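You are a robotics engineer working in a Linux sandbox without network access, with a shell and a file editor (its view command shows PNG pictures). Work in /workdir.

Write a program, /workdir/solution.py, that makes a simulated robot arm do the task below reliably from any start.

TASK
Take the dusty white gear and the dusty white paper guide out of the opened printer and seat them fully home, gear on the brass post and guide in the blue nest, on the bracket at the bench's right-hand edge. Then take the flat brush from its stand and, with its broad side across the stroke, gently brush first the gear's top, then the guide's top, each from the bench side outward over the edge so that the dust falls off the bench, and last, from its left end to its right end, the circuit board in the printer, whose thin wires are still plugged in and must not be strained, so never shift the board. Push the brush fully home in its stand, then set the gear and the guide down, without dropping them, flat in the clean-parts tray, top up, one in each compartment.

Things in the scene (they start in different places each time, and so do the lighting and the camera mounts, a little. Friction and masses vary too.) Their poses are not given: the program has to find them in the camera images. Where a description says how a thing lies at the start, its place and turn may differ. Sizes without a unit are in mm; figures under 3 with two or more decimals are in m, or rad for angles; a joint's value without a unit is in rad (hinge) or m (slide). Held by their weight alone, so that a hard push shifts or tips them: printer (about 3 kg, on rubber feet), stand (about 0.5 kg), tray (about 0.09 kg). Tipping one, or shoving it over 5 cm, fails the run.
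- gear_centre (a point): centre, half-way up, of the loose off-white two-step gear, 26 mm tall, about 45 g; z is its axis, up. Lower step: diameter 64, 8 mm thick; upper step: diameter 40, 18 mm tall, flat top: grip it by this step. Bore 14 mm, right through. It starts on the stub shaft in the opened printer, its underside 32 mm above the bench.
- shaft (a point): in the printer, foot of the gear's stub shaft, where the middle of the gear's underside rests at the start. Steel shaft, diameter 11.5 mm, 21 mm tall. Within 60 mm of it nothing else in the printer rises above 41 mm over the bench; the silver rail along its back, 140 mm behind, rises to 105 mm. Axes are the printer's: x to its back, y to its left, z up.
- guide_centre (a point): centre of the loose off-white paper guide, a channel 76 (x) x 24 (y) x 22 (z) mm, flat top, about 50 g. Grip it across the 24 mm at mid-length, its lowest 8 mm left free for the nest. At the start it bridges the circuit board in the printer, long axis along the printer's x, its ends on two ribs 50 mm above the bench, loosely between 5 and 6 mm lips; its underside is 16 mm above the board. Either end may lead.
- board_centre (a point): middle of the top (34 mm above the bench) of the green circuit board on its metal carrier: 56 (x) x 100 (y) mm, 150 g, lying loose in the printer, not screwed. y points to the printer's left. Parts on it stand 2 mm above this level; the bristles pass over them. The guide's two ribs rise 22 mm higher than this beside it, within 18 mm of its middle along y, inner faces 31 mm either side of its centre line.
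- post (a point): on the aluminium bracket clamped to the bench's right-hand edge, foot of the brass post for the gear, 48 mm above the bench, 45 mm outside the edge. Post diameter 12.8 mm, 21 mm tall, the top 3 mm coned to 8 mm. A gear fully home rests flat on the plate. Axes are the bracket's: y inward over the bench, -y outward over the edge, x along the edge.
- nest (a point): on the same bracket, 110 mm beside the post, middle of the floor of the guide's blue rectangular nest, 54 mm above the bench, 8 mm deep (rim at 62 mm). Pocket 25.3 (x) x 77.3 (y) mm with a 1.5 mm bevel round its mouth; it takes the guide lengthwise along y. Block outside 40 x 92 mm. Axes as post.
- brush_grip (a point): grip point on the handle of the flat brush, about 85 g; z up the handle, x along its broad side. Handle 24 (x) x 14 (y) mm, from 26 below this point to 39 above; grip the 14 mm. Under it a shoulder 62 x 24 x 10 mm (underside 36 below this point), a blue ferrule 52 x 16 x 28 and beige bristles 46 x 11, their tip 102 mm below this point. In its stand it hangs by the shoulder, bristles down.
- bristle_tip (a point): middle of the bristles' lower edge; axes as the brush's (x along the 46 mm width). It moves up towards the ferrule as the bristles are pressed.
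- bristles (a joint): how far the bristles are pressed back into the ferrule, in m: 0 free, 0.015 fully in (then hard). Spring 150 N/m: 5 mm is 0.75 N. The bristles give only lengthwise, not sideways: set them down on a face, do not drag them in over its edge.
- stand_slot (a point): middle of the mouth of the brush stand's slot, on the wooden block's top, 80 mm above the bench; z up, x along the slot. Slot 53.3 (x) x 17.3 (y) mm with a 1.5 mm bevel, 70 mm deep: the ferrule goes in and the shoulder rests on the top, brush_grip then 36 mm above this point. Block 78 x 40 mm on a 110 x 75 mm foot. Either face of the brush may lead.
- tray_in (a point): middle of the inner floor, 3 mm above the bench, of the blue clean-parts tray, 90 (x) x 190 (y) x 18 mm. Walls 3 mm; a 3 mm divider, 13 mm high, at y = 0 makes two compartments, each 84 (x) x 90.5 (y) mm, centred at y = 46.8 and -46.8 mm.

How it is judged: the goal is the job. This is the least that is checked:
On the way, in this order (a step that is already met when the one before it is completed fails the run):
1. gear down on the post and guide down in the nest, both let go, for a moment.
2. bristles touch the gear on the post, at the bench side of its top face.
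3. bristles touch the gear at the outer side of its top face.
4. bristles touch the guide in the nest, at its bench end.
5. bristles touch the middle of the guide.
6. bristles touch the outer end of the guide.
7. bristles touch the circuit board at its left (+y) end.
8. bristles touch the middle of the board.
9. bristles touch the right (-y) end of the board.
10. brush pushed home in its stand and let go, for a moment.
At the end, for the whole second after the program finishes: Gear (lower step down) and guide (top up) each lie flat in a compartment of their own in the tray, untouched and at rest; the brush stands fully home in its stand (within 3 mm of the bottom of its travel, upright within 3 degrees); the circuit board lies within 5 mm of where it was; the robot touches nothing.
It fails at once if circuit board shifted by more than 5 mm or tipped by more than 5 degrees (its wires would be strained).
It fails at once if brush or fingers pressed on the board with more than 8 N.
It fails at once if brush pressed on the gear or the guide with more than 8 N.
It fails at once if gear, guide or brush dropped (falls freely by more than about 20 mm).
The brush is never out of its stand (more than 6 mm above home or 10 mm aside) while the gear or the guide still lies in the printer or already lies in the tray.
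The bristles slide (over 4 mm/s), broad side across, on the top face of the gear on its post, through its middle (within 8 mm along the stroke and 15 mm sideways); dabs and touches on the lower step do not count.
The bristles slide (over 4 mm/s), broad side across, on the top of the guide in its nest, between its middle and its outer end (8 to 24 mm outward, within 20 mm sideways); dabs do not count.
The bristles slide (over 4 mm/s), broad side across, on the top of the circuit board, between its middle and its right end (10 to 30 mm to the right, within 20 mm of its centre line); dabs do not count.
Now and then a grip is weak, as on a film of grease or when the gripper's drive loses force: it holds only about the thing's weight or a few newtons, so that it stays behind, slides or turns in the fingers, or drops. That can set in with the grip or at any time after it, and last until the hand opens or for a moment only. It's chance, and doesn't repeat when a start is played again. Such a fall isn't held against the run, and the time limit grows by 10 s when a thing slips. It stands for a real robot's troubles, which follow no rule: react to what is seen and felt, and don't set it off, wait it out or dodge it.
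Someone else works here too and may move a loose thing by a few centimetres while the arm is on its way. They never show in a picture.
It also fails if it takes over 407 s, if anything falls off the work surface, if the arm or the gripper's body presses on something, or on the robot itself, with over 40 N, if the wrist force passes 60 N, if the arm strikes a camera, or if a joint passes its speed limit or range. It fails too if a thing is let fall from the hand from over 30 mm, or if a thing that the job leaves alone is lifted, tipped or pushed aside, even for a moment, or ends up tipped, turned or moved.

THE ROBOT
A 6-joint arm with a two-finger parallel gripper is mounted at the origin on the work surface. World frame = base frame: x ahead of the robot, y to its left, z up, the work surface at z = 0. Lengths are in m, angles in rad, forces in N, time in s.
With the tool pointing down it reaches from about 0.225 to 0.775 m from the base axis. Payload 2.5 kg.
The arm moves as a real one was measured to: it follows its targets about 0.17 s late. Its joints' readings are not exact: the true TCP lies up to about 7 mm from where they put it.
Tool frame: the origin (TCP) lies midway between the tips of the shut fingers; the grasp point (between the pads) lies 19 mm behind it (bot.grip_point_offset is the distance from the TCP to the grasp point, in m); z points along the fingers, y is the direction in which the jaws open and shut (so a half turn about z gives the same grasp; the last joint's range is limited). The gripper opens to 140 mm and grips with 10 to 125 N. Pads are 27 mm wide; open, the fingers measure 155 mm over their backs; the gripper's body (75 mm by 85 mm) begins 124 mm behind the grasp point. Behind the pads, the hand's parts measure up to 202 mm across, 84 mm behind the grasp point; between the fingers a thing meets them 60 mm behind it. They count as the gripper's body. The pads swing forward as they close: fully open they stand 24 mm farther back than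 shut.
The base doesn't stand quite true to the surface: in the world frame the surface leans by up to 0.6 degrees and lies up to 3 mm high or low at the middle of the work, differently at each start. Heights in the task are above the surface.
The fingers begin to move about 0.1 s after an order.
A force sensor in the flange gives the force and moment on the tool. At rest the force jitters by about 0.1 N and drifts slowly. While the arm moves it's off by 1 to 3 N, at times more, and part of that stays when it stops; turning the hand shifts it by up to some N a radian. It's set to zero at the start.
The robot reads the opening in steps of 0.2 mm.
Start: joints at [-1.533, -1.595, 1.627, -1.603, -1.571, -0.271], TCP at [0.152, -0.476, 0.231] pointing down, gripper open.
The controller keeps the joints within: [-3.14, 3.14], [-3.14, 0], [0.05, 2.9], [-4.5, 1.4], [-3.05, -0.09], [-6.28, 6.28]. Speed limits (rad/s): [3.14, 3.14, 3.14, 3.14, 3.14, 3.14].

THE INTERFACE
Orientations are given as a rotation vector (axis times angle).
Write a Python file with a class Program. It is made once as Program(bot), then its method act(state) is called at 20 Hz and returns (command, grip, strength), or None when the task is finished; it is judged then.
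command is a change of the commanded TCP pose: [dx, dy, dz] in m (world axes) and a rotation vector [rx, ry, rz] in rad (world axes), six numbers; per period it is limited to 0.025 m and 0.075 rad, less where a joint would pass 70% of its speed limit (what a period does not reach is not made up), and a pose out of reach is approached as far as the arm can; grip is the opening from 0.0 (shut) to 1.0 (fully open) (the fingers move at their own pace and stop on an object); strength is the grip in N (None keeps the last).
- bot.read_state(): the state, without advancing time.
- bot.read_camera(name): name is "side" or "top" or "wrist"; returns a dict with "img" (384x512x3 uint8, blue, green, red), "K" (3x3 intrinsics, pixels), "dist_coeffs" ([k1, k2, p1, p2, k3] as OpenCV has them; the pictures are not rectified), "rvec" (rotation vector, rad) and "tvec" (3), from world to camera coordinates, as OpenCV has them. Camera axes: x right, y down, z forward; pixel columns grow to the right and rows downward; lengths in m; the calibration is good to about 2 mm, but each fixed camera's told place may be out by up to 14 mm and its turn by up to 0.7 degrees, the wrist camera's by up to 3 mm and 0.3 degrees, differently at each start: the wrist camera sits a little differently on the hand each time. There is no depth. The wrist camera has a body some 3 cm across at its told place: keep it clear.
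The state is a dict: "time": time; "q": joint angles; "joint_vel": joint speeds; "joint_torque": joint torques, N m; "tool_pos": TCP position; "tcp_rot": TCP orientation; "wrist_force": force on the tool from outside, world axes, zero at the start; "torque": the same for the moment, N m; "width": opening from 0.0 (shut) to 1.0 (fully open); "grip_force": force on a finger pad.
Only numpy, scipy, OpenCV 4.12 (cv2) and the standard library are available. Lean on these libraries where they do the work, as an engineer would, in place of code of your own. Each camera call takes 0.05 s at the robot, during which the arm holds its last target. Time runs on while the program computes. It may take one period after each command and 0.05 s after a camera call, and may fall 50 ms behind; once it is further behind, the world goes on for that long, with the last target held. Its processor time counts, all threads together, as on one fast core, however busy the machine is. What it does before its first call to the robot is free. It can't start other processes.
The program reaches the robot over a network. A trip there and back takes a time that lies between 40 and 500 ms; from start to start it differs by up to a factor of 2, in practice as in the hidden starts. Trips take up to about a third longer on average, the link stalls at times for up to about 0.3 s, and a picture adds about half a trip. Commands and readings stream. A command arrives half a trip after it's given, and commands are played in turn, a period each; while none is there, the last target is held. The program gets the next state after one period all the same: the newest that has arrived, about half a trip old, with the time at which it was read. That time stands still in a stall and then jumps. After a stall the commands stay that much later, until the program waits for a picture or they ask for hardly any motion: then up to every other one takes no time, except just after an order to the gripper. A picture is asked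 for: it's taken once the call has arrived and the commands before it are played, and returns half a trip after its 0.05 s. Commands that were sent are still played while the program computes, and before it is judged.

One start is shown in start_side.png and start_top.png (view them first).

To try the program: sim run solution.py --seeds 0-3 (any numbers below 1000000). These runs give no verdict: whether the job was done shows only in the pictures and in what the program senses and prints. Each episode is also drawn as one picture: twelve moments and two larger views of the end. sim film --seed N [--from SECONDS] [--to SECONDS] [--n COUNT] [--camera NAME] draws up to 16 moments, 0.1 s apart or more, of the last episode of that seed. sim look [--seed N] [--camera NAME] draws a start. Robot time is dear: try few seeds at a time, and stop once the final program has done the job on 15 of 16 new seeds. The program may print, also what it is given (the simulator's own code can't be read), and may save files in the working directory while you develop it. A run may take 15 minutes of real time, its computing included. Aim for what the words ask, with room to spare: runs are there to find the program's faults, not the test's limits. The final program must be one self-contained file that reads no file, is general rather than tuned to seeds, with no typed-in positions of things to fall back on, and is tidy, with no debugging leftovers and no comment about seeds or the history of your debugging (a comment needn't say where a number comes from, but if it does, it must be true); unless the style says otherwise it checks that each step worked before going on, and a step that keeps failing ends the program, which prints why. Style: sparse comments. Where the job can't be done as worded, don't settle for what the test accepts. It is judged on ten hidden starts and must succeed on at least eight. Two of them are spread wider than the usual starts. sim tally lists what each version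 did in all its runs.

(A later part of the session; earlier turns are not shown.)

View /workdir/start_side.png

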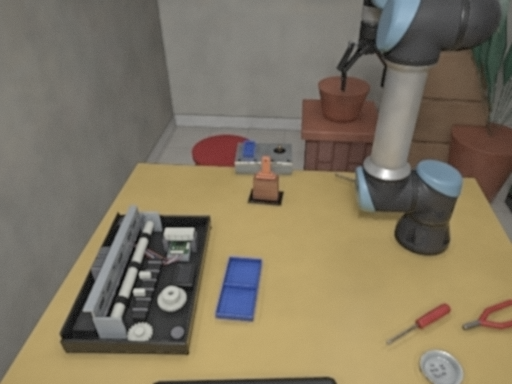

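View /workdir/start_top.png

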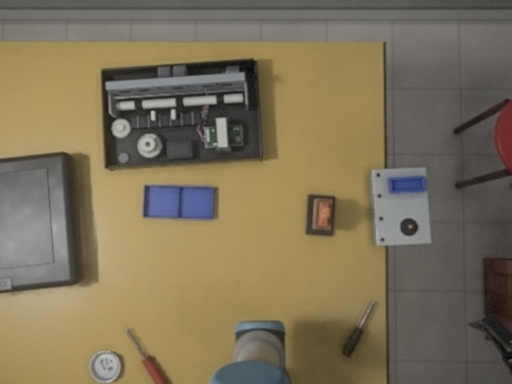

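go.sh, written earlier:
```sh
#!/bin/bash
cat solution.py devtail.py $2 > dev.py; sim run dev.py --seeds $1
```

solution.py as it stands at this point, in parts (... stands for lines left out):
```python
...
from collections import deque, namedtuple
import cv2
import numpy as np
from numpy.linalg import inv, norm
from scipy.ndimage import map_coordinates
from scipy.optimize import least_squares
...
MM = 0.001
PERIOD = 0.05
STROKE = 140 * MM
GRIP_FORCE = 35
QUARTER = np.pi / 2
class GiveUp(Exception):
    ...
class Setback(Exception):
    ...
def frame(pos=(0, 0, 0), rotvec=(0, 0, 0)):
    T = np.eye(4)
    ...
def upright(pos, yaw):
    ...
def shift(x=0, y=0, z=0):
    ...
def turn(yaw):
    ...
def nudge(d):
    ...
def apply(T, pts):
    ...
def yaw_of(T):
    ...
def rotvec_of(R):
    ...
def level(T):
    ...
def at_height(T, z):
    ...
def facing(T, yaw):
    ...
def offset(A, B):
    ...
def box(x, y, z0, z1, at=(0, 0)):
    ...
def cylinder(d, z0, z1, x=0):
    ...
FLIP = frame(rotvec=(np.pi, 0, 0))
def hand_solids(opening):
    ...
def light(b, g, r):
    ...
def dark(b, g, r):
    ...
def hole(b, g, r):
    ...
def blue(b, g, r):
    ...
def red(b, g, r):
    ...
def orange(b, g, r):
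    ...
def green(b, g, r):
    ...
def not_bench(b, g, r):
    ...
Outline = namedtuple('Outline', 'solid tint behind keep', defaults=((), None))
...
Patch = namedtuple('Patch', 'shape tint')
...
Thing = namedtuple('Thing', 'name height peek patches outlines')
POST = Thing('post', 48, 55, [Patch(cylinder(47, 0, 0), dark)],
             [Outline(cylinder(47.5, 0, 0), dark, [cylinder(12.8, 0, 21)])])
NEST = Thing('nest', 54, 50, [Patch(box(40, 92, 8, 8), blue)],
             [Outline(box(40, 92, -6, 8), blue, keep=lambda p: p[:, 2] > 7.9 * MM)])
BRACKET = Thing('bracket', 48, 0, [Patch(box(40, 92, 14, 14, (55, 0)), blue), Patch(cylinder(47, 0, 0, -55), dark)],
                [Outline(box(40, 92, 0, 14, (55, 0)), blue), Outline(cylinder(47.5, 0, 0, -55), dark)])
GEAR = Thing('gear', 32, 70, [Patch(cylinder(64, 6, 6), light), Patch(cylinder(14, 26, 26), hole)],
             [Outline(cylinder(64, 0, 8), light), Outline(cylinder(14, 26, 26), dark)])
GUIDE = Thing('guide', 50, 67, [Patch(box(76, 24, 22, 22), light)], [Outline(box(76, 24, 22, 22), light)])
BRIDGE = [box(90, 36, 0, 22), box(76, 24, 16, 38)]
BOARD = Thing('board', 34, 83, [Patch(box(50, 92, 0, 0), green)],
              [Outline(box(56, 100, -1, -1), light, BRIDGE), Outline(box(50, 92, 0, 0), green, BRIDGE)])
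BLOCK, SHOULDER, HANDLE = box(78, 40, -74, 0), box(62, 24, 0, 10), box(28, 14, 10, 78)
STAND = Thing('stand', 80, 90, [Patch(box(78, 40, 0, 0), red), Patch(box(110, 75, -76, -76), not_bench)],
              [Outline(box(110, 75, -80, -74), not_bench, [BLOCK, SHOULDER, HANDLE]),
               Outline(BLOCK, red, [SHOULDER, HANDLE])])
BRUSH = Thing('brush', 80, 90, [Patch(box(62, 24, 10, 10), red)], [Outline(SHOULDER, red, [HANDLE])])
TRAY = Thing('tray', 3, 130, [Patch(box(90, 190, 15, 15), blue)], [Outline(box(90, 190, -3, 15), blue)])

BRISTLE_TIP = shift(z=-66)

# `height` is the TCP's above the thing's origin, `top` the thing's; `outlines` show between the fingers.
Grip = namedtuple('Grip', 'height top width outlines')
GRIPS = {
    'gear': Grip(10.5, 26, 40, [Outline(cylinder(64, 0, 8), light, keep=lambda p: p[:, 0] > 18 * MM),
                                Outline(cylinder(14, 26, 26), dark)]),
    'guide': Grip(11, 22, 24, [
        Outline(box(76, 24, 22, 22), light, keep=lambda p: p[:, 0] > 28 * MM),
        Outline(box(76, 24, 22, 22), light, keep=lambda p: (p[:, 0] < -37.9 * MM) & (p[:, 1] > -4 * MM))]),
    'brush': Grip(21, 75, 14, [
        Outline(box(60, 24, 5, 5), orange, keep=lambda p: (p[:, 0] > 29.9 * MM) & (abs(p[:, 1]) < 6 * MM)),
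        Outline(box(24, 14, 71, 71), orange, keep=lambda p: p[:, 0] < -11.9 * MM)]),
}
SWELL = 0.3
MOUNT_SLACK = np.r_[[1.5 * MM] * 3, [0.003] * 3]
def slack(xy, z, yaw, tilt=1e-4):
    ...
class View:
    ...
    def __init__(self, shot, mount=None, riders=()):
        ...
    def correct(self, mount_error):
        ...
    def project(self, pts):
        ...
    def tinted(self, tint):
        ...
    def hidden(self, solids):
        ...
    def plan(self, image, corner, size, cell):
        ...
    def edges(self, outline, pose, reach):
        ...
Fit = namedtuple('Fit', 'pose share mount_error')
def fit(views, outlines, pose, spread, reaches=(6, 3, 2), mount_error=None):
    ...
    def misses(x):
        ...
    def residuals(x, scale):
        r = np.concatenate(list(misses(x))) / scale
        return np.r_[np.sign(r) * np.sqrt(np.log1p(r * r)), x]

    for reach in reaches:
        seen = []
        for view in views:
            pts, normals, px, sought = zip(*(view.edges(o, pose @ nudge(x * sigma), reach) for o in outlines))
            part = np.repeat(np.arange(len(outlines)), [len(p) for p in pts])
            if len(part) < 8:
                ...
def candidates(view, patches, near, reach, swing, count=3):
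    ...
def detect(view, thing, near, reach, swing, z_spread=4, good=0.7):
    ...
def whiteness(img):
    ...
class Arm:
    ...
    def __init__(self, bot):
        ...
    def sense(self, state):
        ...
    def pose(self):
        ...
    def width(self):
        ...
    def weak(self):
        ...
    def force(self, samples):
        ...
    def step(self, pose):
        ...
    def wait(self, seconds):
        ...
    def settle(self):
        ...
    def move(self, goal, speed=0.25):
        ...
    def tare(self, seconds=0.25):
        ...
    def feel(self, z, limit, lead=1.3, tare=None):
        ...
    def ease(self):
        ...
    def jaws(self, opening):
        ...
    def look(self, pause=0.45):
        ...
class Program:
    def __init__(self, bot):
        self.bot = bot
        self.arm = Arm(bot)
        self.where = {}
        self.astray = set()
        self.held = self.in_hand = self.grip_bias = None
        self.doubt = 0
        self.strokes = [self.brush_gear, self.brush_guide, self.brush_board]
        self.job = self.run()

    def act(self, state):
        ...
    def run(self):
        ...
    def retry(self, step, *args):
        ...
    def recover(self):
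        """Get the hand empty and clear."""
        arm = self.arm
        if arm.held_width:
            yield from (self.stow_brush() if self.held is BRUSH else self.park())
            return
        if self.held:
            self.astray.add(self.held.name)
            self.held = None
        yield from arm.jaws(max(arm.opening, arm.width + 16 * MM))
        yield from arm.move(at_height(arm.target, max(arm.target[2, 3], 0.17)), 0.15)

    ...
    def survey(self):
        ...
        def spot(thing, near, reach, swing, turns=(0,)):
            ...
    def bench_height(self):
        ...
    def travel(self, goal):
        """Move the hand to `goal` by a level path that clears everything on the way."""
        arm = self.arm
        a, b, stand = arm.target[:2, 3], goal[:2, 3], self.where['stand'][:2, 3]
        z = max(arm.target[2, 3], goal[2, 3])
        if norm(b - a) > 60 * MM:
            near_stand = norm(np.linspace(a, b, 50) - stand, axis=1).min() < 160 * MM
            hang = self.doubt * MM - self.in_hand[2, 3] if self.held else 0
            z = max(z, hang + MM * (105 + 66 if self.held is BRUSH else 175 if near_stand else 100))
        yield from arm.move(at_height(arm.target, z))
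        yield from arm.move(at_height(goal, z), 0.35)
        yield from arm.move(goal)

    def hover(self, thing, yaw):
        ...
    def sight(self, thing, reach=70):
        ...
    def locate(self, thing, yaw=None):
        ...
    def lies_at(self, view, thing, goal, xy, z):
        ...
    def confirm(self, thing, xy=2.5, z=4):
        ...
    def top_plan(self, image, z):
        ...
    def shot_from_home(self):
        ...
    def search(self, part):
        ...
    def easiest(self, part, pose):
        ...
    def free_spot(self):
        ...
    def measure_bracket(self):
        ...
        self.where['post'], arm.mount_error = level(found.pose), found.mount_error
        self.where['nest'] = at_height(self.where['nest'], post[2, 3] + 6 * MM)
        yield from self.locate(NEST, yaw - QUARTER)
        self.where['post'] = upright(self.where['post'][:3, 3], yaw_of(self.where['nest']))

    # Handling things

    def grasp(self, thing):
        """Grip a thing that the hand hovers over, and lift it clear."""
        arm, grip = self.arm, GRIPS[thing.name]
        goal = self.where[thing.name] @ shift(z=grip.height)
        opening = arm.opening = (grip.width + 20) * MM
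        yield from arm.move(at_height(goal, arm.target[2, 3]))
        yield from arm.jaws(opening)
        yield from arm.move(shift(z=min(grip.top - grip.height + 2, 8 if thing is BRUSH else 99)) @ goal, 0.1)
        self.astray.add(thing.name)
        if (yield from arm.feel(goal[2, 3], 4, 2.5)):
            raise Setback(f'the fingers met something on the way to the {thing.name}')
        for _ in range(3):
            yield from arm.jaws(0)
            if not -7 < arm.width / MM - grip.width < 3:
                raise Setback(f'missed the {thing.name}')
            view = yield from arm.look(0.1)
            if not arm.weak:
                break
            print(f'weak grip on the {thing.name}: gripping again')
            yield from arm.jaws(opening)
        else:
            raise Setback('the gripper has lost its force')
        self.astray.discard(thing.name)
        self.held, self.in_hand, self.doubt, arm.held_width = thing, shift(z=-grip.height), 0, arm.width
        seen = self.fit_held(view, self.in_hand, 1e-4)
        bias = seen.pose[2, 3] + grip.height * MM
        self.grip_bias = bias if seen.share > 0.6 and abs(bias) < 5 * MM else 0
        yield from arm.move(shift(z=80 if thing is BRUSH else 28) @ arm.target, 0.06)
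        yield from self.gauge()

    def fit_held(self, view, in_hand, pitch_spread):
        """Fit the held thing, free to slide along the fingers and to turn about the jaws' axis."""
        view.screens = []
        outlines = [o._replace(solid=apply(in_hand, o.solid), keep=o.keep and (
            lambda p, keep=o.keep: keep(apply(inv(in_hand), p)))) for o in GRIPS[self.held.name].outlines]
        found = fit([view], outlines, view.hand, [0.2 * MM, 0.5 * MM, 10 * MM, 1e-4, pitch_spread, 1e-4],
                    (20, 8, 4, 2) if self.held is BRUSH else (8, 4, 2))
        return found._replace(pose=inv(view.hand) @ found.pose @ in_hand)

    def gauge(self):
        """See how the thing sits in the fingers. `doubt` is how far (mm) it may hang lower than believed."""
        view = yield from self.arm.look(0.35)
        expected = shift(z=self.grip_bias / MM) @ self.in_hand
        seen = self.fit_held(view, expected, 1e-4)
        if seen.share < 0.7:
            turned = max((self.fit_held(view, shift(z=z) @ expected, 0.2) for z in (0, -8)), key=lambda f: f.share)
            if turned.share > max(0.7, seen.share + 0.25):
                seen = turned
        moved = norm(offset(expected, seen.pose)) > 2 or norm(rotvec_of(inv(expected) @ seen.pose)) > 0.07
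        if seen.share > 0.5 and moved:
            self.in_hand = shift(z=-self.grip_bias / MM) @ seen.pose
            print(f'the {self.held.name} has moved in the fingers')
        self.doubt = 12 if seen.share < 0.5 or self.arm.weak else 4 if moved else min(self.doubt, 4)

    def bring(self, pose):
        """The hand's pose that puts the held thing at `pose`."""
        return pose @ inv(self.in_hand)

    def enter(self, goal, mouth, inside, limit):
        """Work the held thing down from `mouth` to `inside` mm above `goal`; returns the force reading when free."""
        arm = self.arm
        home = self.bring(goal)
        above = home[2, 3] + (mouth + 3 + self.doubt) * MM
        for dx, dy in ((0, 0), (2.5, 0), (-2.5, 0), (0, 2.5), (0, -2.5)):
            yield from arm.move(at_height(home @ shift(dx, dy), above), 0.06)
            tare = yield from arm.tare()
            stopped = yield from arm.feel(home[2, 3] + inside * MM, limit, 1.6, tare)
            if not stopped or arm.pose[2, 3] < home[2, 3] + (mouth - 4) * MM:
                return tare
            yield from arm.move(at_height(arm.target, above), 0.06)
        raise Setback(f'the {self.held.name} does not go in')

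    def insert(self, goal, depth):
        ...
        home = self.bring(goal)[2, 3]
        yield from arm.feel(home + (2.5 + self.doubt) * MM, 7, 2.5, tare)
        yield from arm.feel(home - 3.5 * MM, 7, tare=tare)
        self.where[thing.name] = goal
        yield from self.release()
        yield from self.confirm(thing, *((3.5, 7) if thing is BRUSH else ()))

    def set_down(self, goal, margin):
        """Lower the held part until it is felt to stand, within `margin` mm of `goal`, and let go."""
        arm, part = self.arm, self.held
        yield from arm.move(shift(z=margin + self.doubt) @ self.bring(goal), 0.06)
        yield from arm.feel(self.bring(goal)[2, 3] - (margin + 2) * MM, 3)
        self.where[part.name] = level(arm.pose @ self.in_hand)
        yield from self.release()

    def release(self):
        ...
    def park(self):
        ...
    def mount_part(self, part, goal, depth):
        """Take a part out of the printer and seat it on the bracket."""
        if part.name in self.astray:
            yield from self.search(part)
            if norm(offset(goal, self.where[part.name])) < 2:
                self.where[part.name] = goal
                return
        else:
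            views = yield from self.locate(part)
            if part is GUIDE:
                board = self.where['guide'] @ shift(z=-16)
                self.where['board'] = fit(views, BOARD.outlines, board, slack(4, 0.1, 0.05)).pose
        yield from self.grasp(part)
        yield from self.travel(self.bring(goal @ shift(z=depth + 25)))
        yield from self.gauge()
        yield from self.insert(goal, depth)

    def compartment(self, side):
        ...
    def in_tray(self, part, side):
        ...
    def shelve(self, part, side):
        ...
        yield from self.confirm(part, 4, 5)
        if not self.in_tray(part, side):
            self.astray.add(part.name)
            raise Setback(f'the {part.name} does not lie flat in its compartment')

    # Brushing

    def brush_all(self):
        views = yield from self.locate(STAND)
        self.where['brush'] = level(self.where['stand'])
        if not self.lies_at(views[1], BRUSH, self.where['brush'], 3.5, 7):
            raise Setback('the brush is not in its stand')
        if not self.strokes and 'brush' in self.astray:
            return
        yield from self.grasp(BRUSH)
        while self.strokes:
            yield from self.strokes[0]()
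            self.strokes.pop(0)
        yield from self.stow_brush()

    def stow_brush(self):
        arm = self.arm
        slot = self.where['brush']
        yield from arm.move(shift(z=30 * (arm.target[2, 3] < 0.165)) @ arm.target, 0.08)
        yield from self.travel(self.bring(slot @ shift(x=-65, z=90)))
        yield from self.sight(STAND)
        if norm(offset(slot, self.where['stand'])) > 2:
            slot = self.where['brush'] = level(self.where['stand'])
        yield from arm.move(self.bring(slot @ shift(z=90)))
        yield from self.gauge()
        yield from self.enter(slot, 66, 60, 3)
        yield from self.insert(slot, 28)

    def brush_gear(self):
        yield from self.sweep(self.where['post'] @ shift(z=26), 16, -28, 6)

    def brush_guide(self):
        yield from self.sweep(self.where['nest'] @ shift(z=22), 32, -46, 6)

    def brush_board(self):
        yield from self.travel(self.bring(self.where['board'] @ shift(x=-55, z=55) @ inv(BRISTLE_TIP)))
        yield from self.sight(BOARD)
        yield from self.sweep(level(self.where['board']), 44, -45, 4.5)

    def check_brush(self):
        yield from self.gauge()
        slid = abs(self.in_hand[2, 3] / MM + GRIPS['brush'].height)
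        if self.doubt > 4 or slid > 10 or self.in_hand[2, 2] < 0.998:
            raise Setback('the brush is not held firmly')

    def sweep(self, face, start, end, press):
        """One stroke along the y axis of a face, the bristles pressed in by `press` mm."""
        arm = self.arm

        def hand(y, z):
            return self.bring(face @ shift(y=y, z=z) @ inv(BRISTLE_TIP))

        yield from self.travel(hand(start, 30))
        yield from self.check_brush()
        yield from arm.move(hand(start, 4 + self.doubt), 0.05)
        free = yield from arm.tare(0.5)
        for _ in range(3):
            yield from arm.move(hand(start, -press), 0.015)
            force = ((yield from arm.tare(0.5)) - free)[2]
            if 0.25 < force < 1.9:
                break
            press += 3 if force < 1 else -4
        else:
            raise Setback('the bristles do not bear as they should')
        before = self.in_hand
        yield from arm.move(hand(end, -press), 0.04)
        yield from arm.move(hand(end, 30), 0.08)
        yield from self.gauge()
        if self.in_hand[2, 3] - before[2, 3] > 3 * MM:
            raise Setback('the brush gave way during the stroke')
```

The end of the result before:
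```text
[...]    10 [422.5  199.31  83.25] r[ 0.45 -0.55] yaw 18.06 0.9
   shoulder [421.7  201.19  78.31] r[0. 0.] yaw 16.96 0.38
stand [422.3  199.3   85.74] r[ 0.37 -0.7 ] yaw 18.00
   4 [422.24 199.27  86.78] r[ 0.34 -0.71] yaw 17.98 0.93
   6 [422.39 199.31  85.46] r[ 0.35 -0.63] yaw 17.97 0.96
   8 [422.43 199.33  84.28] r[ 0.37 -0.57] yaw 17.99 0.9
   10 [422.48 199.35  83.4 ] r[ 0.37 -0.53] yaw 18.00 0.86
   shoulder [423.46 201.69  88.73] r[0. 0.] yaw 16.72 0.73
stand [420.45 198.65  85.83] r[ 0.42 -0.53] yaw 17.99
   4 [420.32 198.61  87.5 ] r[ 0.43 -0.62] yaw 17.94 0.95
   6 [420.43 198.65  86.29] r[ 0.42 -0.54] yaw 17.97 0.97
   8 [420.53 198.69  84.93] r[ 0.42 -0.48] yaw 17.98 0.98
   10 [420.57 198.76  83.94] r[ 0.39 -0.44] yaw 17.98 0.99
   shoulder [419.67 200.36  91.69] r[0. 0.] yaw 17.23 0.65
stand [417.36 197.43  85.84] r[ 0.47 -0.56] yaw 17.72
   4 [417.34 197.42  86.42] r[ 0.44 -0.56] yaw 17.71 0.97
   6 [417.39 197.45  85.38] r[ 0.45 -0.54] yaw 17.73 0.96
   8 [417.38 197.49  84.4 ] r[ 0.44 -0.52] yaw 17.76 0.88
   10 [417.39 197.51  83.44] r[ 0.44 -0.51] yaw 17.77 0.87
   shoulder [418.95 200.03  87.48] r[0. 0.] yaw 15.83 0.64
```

```bash
cd /workdir; python3 - <<'E'
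s=open('solution.py').read()
def cut(a,b,new):
    global s
    i=s.index(a); j=s.index(b,i) if b else len(s); s=s[:i]+new+s[j:]
def rep(a,b):
    global s
    assert a in s,a
    s=s.replace(a,b)
cut("# `height` is the TCP's","SWELL =",'''# The TCP's height above the thing's origin, where the fingers begin to feel their way, and the width between them.
Grip = namedtuple('Grip', 'height approach width')
GRIPS = {'gear': Grip(10.5, 28, 40), 'guide': Grip(11, 24, 24), 'brush': Grip(21, 27, 14)}
# Edges of the held brush that the wrist camera sees, in the hand's axes.
HANDLE_TOP = Outline(box(24, 14, 50, 50), orange, keep=lambda p: p[:, 0] < -11.9 * MM)
BRISTLE_END = Outline(box(46, 11, -87, -87), light, keep=lambda p: p[:, 0] > 22.9 * MM)

''')
rep("if len(part) < 8:","if len(part) < 5:")
rep("self.held = self.in_hand = self.grip_bias = None","self.held = self.in_hand = self.handle_top = None")
cut("    def grasp(self","    def bring(",'''    def grasp(self, thing):
        """Grip a thing that the hand hovers over, and lift it clear; a weak grip is taken again."""
        arm, grip = self.arm, GRIPS[thing.name]
        goal = self.where[thing.name] @ shift(z=grip.height)
        opening = arm.opening = (grip.width + 20) * MM
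        yield from arm.move(at_height(goal, arm.target[2, 3]))
        yield from arm.jaws(opening)
        yield from arm.move(shift(z=grip.approach - grip.height) @ goal, 0.1)
        self.astray.add(thing.name)
        for _ in range(4):
            if (yield from arm.feel(goal[2, 3], 4, 2.5)):
                raise Setback(f'the fingers met something on the way to the {thing.name}')
            yield from arm.jaws(0)
            if not -7 < arm.width / MM - grip.width < 3:
                raise Setback(f'missed the {thing.name}')
            if thing is BRUSH:
                self.handle_top = self.see_handle((yield from arm.look(0.1)))
            if not arm.weak:
                # A part may slide this far in the fingers unnoticed; the brush is watched.
                self.doubt = 0 if thing is BRUSH else grip.approach - grip.height - 3
                self.held, self.in_hand, arm.held_width = thing, shift(z=-grip.height), arm.width
                yield from arm.move(shift(z=28) @ arm.target, 0.06)
                yield from arm.settle()
                if not arm.weak:
                    self.astray.discard(thing.name)
                    return
                yield from arm.feel(goal[2, 3], 3, 2.5)
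                yield from arm.ease()
                self.held = arm.held_width = None
            print(f'weak grip on the {thing.name}: gripping again')
            yield from arm.jaws(opening)
        raise Setback('the gripper has lost its force')

    @staticmethod
    def see_handle(view):
        """How far (mm) the top of the brush's handle lies above its usual place in the hand."""
        view.screens = []
        found = fit([view], [HANDLE_TOP], view.hand, slack(0.01, 30, 1e-4), (30, 8, 4, 2))
        if found.share < 0.5:
            raise Setback('cannot see the handle between the fingers')
        return offset(view.hand, found.pose)[2]

    def gauge(self, over_slot=False):
        """See how far the brush has slid in the fingers; against the dark slot, also how it has turned."""
        view = yield from self.arm.look(0.35)
        slid = self.see_handle(view) - self.handle_top
        motion = shift(z=slid if abs(slid) > 1 else 0)
        if over_slot and abs(slid) > 1:
            found = fit([view], [HANDLE_TOP, BRISTLE_END], view.hand @ shift(z=slid + self.handle_top),
                        [1e-5, 1e-5, 10 * MM, 1e-4, 0.1, 1e-4])
            turned = inv(view.hand) @ found.pose @ shift(z=-self.handle_top)
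            if found.share > 0.75 and abs(rotvec_of(turned)[1]) > 0.025:
                motion = turned
        self.in_hand = motion @ shift(z=-GRIPS['brush'].height)
        self.doubt = 6 if self.arm.weak or abs(slid) > 4 else 0
        return slid

''')
cut("    def enter(self","    def set_down(",'''    def enter(self, goal, mouth, limit, nudges):
        """Work the held thing into an opening `mouth` mm above `goal`; returns the force reading when free."""
        arm = self.arm
        home = self.bring(goal)
        above = home[2, 3] + (mouth + 3 + self.doubt) * MM
        for dx, dy in ((0, 0), *nudges):
            yield from arm.move(at_height(home @ shift(dx, dy), above), 0.06)
            tare = yield from arm.tare()
            stopped = yield from arm.feel(home[2, 3] + (mouth - 5) * MM, limit, 1.8, tare)
            if not stopped or not nudges:
                return tare
            yield from arm.move(at_height(arm.target, above), 0.06)
        raise Setback(f'the {self.held.name} does not go in')

    def insert(self, goal, depth):
        """Lower the held thing through `depth` mm of a close fit, push it home at `goal` and let go."""
        arm, thing = self.arm, self.held
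        # A guide that has slid in the fingers feels the same at home as on the rim: the camera decides.
        tare = yield from self.enter(goal, depth, 7, () if thing is GUIDE else NUDGES)
        home = self.bring(goal)[2, 3]
        yield from arm.feel(home + 2.5 * MM, 7, 2.2, tare)
        yield from arm.feel(home - 3.5 * MM, 7, tare=tare)
        if thing is BRUSH and arm.pose[2, 3] > home + (2.5 + self.doubt) * MM:
            raise Setback('the brush stops short of home')
        self.where[thing.name] = goal
        yield from self.release()
        yield from self.confirm(thing, *((4, 8) if thing is BRUSH else ()))

''')
rep("SWELL =","NUDGES = ((2.5, 0), (-2.5, 0), (0, 2.5), (0, -2.5))\nSWELL =")
rep('''        yield from self.travel(self.bring(goal @ shift(z=depth + 25)))
        yield from self.gauge()
''','''        yield from self.travel(self.bring(goal @ shift(z=depth + 22)))
''')
rep('''        yield from self.gauge()
        yield from self.set_down(self.compartment(side), 5)''','''        yield from self.set_down(self.compartment(side), 4)''')
cut("    def brush_all(","    def brush_gear",'''    def brush_all(self):
        if not self.strokes and 'brush' not in self.astray:
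            return
        views = yield from self.locate(STAND)
        self.where['brush'] = level(self.where['stand'])
        if not self.lies_at(views[1], BRUSH, self.where['brush'], 4, 8):
            raise Setback('the brush is not in its stand')
        yield from self.grasp(BRUSH)
        yield from self.arm.move(shift(z=55) @ self.arm.target, 0.1)
        while self.strokes:
            yield from self.strokes[0]()
            self.strokes.pop(0)
        yield from self.stow_brush()

    def stow_brush(self):
        arm = self.arm
        slot = self.where['brush']
        standoff = self.bring(slot @ shift(x=-65, z=90))
        yield from arm.move(at_height(arm.target, max(arm.target[2, 3], standoff[2, 3])), 0.15)
        yield from self.travel(standoff)
        yield from self.sight(STAND)
        if norm(offset(slot, self.where['stand'])) > 2:
            slot = self.where['brush'] = level(self.where['stand'])
        yield from arm.move(self.bring(slot @ shift(z=90)))
        yield from self.gauge(over_slot=True)
        yield from arm.move(self.bring(slot @ shift(z=80)))
        yield from self.insert(slot, 28)

''')
# the bristles give before the ferrule arrives, so they are felt in on their own
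rep('''        yield from self.insert(slot, 28)
''','''        yield from self.enter(slot, 66, 3, NUDGES)
        yield from self.insert(slot, 28)
''')
cut("    def check_brush(","    def sweep",'')
rep('''        yield from self.check_brush()
''','''        slid = yield from self.gauge()
        if arm.weak or not -6 < slid < 3:
            raise Setback('the brush is not held firmly')
''')
rep("hand(start, 4 + self.doubt)","hand(start, 4)")
cut("        before = self.in_hand",None,'''        yield from arm.move(hand(end, -press), 0.04)
        yield from arm.move(hand(end, 30), 0.08)
        if (yield from self.gauge()) > slid + 2.5:
            raise Setback('the brush gave way during the stroke')
''')
rep('''        arm = self.arm
        now, before =''','''        arm = self.arm
        left = self.where[part.name]
        if norm(offset(left, arm.target)[:2]) < 40:
            arm.opening = STROKE
            yield from self.travel(self.hover(part, yaw_of(left)))
            if self.lies_at((yield from arm.look()), part, left, 1.5, 3):
                self.astray.discard(part.name)
                return
        now, before =''')
open('solution.py','w').write(s)
E
./go.sh 2-5
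```

```text
seed 2: ran (231.22 s, 3.6 s of it while the program computed)
  peaks (forces smoothed over 0.04 s; joint_speed as a share of its limit): {'wrist_N': 18.53, 'joint_speed': 0.62}; upsets: ['tray was moved 19 mm at 34.8 s']
  printed:
    d/log_37983.pkl
    Done.
seed 3: ran (240.77 s, 3.88 s of it while the program computed)
  peaks (forces smoothed over 0.04 s; joint_speed as a share of its limit): {'wrist_N': 20.83, 'joint_speed': 0.59}; upsets: ['tray was moved 25 mm at 6.1 s']
  printed:
    d/log_40028.pkl
    weak grip on the guide: gripping again
    131 s, brush_all: the brush is not held firmly
    155 s, brush_all: the brush does not go in
    176 s, brush_all: the brush does not go in
    198 s, brush_all: the brush does not go in
    239 s, brush_all: the brush is not held firmly
    Stopped: brush_all keeps failing
seed 4: ran (218.35 s, 3.57 s of it while the program computed)
  peaks (forces smoothed over 0.04 s; joint_speed as a share of its limit): {'wrist_N': 21.69, 'joint_speed': 0.53}
  printed:
    d/log_29526.pkl
    Done.
seed 5: ran (260.5 s, 2.9 s of it while the program computed)
  peaks (forces smoothed over 0.04 s; joint_speed as a share of its limit): {'wrist_N': 29.1, 'joint_speed': 0.59}
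  printed:
    d/log_27762.pkl
    weak grip on the gear: gripping again
    weak grip on the guide: gripping again
    Done.
seed 2 drawn, picture: /workdir/pics/film_14_2.png
seed 3 drawn, picture: /workdir/pics/film_14_3.png
seed 4 drawn, picture: /workdir/pics/film_14_4.png
seed 5 drawn, picture: /workdir/pics/film_14_5.png
4 run
```

```bash
cd /workdir; python3 an.py fits 40028 105 240 "'all'" | cut -c1-190; python3 an.py phases 40028 112 157; python3 an.py phases 27762 | awk '{ if ($0 ~ /fz [-0-9.]+ (2[0-9]|1[5-9])\./) print }'
```

View /workdir/d/m.png

View /workdir/pics/film_14_2.png

```text
108 brush_all/brush_gear/sweep/gauge/see_handle ? [16] [ 345.2  -302.38  190.3 ] r[0.01 0.01] yaw -1.14 d[-0.   0.  -0.2] sh 0.71 
115 brush_all/brush_gear/sweep/gauge/see_handle ? [17] [ 344.34 -346.41  190.02] r[0.01 0.  ] yaw -1.14 d[ 0.    0.   -0.34] sh 1.00 
117 brush_all/brush_guide/sweep/gauge/see_handle ? [18] [ 455.65 -288.48  192.9 ] r[0.01 0.01] yaw -1.13 d[ 0.    0.   -0.59] sh 1.00 
125 brush_all/brush_guide/sweep/gauge/see_handle ? [19] [ 454.4  -366.37  192.86] r[0. 0.] yaw -1.14 d[ 0.    0.   -0.55] sh 1.00 
128 brush_all/brush_board/sight/detect BOARD [20] [668.24 -72.21  45.98] r[0. 0.] yaw 0.85 d[0.69 0.12 7.19] sh 0.90 
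131 brush_all/brush_board/sweep/gauge/see_handle ? [21] [667.5  -28.17 167.36] r[0.01 0.02] yaw 0.84 d[-0.    0.   11.46] sh 0.88 
134 recover/stow_brush/sight/detect STAND [22] [477.89 207.96  84.51] r[0. 0.] yaw 12.87 d[ 0.19  0.23 -0.27] sh 0.85 
136 recover/stow_brush/gauge/see_handle ? [23] [477.64 207.93 182.72] r[0.   0.02] yaw 12.86 d[ 0.   -0.   -0.75] sh 0.86 
156 recover/stow_brush/sight/detect STAND [24] [479.96 208.22  84.4 ] r[0. 0.] yaw 12.96 d[ 0.13  0.24 -0.38] sh 0.86 
158 recover/stow_brush/gauge/see_handle ? [25] [479.73 208.2  194.95] r[0.   0.02] yaw 12.96 d[ 0.    0.   -0.72] sh 0.86 
178 recover/stow_brush/sight/detect STAND [26] [481.97 208.64  84.91] r[0. 0.] yaw 12.85 d[0.1  0.41 0.13] sh 0.86 
180 recover/stow_brush/gauge/see_handle ? [27] [481.7  208.61 194.99] r[0.   0.02] yaw 12.85 d[ 0.    0.   -0.68] sh 0.86 
200 recover/stow_brush/sight/detect STAND [28] [483.64 209.06  83.71] r[0. 0.] yaw 12.88 d[-0.23  0.48 -1.07] sh 0.88 
202 recover/stow_brush/gauge/see_handle ? [29] [481.61 208.59 194.96] r[0.   0.02] yaw 12.85 d[ 0.   0.  -0.7] sh 0.86 
220 recover/stow_brush/insert/confirm/lies_at BRUSH [30] [481.49 208.54  87.2 ] r[0. 0.] yaw 13.06 d[-0.49  0.01  2.42] sh 0.92 
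222 brush_all/locate/sight/detect STAND [31] [482.73 209.82  78.03] r[ 0. -0.] yaw 13.09 d[-0.72  0.95 -6.75] sh 0.70 
222 brush_all/locate/sight/detect STAND [31] [461.88 204.94  90.33] r[0. 0.] yaw 18.32 d[-2.48 -1.21  5.55] sh 0.24 
222 brush_all/locate/sight/detect STAND [31] [504.72 214.68  85.57] r[0. 0.] yaw -0.83 d[ 1.07 -0.4   0.79] sh 0.22 
225 brush_all/locate STAND [31, 32] [481.46 208.98  84.62] r[ 0.01 -1.59] yaw 12.88 d[-1.43 -0.52  6.59] sh 0.90 
225 brush_all/lies_at BRUSH [32] [481.35 208.62  85.25] r[0. 0.] yaw 13.21 d[-0.18 -0.33  0.63] sh 0.94 
231 brush_all/grasp/see_handle ? [33] [481.49 209.01 105.01] r[-0.   -0.01] yaw 12.88 d[ 0.   0.  -0.7] sh 0.86 
236 brush_all/brush_board/sight/detect BOARD [34] [668.43 -72.2   44.83] r[0. 0.] yaw 0.82 d[0.18 0.   6.03] sh 0.87 
239 brush_all/brush_board/sweep/gauge/see_handle ? [35] [667.69 -28.17 167.38] r[0.   0.02] yaw 0.82 d[-0.    0.   11.59] sh 0.88 
112.3 2.4 brush_all/brush_gear/sweep/move               [ 344.3  -346.33  163.14] [-1.41  0.45 -1.61] fz -1.8 0.8 w13.3 g34.3
114.8 0.3 brush_all/brush_gear/sweep/gauge/look         [ 344.33 -346.42  173.45] [-1.07 -0.12 -1.7 ] fz -1.7 -1.1 w13.3 g34.3
115.6 1.2 brush_all/brush_guide/sweep/travel/move       [ 403.49 -316.    193.6 ] [-1.9  -0.18 -1.04] fz -1.8 -0.5 w13.3 g34.3
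116.8 0.3 brush_all/brush_guide/sweep/gauge/look        [ 443.88 -294.81  193.53] [-0.97  0.69 -1.09] fz -1.4 -0.6 w13.3 g34.3
117.7 0.8 brush_all/brush_guide/sweep/move              [ 455.96 -288.41  187.36] [-1.58  0.25 -0.83] fz -1.3 -0.5 w13.3 g34.3
118.5 1.1 brush_all/brush_guide/sweep/tare              [ 455.92 -288.37  167.52] [-1.3   0.36 -0.88] fz -1.2 -0.3 w13.3 g34.3
119.4 1.0 brush_all/brush_guide/sweep/move              [ 455.95 -288.38  162.36] [-1.39  0.12 -0.29] fz -1.2 -0.2 w13.3 g34.4
120.5 0.9 brush_all/brush_guide/sweep/tare              [ 456.   -288.41  157.64] [-1.12  0.7   0.61] fz 0.0 0.8 w13.3 g34.6
121.5 3.6 brush_all/brush_guide/sweep/move              [ 454.34 -366.3   166.66] [-1.24  0.4  -1.56] fz -1.7 1.0 w13.3 g34.4
125.1 0.3 brush_all/brush_guide/sweep/gauge/look        [ 454.43 -366.42  184.96] [-1.03  0.23 -1.24] fz -1.5 -1.0 w13.3 g34.4
126.0 1.9 brush_all/brush_board/travel/move             [604.37 -88.64 193.52] [-1.08  0.22 -1.25] fz -1.8 -0.3 w13.3 g34.4
127.9 0.5 brush_all/brush_board/sight/look              [612.44 -73.16 182.6 ] [-1.19  0.31 -1.37] fz -1.6 -0.4 w13.3 g34.4
129.0 1.6 brush_all/brush_board/sweep/travel/move       [666.86 -28.82 189.74] [-1.12  0.55 -0.67] fz -1.9 -0.4 w13.3 g34.4
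130.6 0.3 brush_all/brush_board/sweep/gauge/look        [667.48 -28.19 162.98] [-1.68  0.24 -1.28] fz -1.5 -0.2 w13.3 g34.4
131.5 0.5 recover/stow_brush/move                       [667.44 -28.17 155.84] [-1.07  0.25 -0.88] fz -1.1 -0.2 w13.3 g34.4
131.9 2.1 recover/stow_brush/travel/move                [444.79 165.83 186.  ] [-1.2   0.43 -1.09] fz -2.1 -0.6 w13.3 g34.4
134.1 0.5 recover/stow_brush/sight/look                 [413.29 192.56 185.31] [-1.57  0.4  -1.07] fz -1.1 -0.9 w13.3 g34.4
135.1 0.8 recover/stow_brush/move                       [435.58 198.52 183.71] [-2.46 -0.02 -1.18] fz -1.5 -0.7 w13.3 g34.4
135.8 0.3 recover/stow_brush/gauge/look                 [472.42 206.71 183.5 ] [-1.09 -0.03 -1.08] fz -1.5 -0.5 w13.3 g34.4
136.7 0.2 recover/stow_brush/move                       [477.81 207.95 183.5 ] [-1.6   0.23 -1.16] fz -1.3 -1.0 w13.3 g34.4
136.9 0.3 recover/stow_brush/enter/move                 [477.77 207.96 183.96] [-1.62  0.23 -1.34] fz -1.4 -0.9 w13.3 g34.4
137.2 0.9 recover/stow_brush/enter/tare                 [477.81 207.96 174.71] [-1.56  0.16 -0.68] fz -1.7 -0.4 w13.3 g34.4
138.2 2.6 recover/stow_brush/enter/feel                 [477.81 207.96 167.06] [-1.43  0.18 -0.66] fz -1.2 -0.5 w13.3 g34.4
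140.8 0.8 recover/stow_brush/insert/enter/move          [477.85 207.97 155.4 ] [-1.29  0.21 -0.64] fz -1.1 -0.3 w13.3 g34.4
141.6 0.8 recover/stow_brush/insert/enter/tare          [477.79 207.96 136.7 ] [-1.53  0.37 -0.95] fz -1.2 -0.3 w13.3 g34.4
142.4 1.4 recover/stow_brush/insert/enter/feel          [478.17 208.03 133.6 ] [-2.97 -0.08  6.53] fz -1.4 8.4 w13.3 g35.5
143.8 0.5 recover/stow_brush/insert/enter/move          [478.43 208.08 133.59] [-4.   -0.21 13.08] fz 6.9 17.8 w13.3 g35.6
144.3 1.1 recover/stow_brush/insert/enter/tare          [480.09 208.5  136.62] [-2.53 -0.2  -1.24] fz -1.5 -0.0 w13.3 g34.5
145.3 1.2 recover/stow_brush/insert/enter/feel          [480.43 208.53 133.76] [-4.17 -0.27  5.94] fz -1.5 7.3 w13.3 g35.4
146.5 0.5 recover/stow_brush/insert/enter/move          [480.64 208.59 133.81] [-3.8   0.07  9.34] fz 2.3 17.5 w13.3 g35.0
147.0 0.8 recover/stow_brush/insert/enter/tare          [475.39 207.41 136.71] [-1.28  0.28 -0.97] fz -1.5 -0.9 w13.3 g34.6
147.8 1.4 recover/stow_brush/insert/enter/feel          [475.68 207.47 133.48] [-1.99  0.08  6.56] fz -1.4 8.3 w13.3 g35.5
149.2 0.5 recover/stow_brush/insert/enter/move          [475.89 207.51 133.21] [-2.94 -0.02 13.61] fz 10.3 15.5 w13.3 g36.0
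149.8 0.8 recover/stow_brush/insert/enter/tare          [477.25 210.39 136.7 ] [-1.51 -0.05 -1.15] fz -1.3 -0.5 w13.3 g34.6
150.6 1.2 recover/stow_brush/insert/enter/feel          [477.47 210.42 133.76] [-2.79 -0.05  5.54] fz -1.3 6.7 w13.3 g35.4
151.7 0.5 recover/stow_brush/insert/enter/move          [477.62 210.48 133.84] [-4.57 -0.73 14.02] fz 2.7 19.7 w13.3 g35.0
152.3 0.9 recover/stow_brush/insert/enter/tare          [478.35 205.53 136.7 ] [-1.43  0.69 -1.36] fz -1.8 -0.9 w13.3 g34.5
153.1 1.2 recover/stow_brush/insert/enter/feel          [478.6  205.58 133.79] [-2.7   0.18  5.21] fz -1.6 7.1 w13.3 g35.5
154.3 0.2 recover/stow_brush/insert/enter/move          [478.93 205.64 133.64] [-4.47  0.07 14.26] fz 8.4 17.0 w13.3 g36.7
154.6 0.7 recover/stow_brush/move                       [478.38 205.53 156.16] [-1.56 -0.16 -1.88] fz -2.1 19.5 w13.3 g34.5
155.3 0.7 recover/stow_brush/travel/move                [459.12 201.86 195.64] [-0.65  0.06 -1.04] fz -1.8 -0.5 w13.3 g34.5
156.0 0.5 recover/stow_brush/sight/look                 [417.22 194.03 195.85] [-1.59  0.39 -1.26] fz -1.8 -0.4 w13.3 g34.5
19.9 0.6 measure_bracket/move                          [ 440.92 -340.     49.6 ] [-2.43 -1.19  3.04] fz -0.5 15.4 w0.0 g0.0
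72.6 0.2 mount_part/insert/release/ease/move           [ 438.8  -375.34   64.63] [-4.63  1.61 16.42] fz 10.8 17.1 w36.4 g40.5
72.8 0.7 mount_part/insert/release/jaws                [ 438.53 -375.     64.62] [-1.36 -2.31  0.09] fz 0.0 27.7 w55.9 g0.0
185.0 0.2 brush_all/stow_brush/insert/release/ease/move [422.92 199.37 107.22] [-5.01 -3.91 16.78] fz 11.5 17.9 w13.3 g36.5
185.2 0.7 brush_all/stow_brush/insert/release/jaws      [422.39 199.28 107.19] [-1.56 -2.64  0.53] fz 0.3 19.6 w29.6 g0.0
225.1 0.6 shelve/set_down/release/jaws                  [421.69 -38.65  16.64] [1.15 0.06 0.75] fz -0.1 17.1 w55.6 g0.0
255.8 0.2 shelve/set_down/release/ease/move             [ 415.74 -132.03   15.24] [-2.27  2.65 16.03] fz 8.2 17.7 w21.9 g38.1
256.1 0.7 shelve/set_down/release/jaws                  [ 415.34 -131.82   15.23] [ 1.28 -0.1   1.14] fz 0.1 24.3 w39.3 g0.0
```

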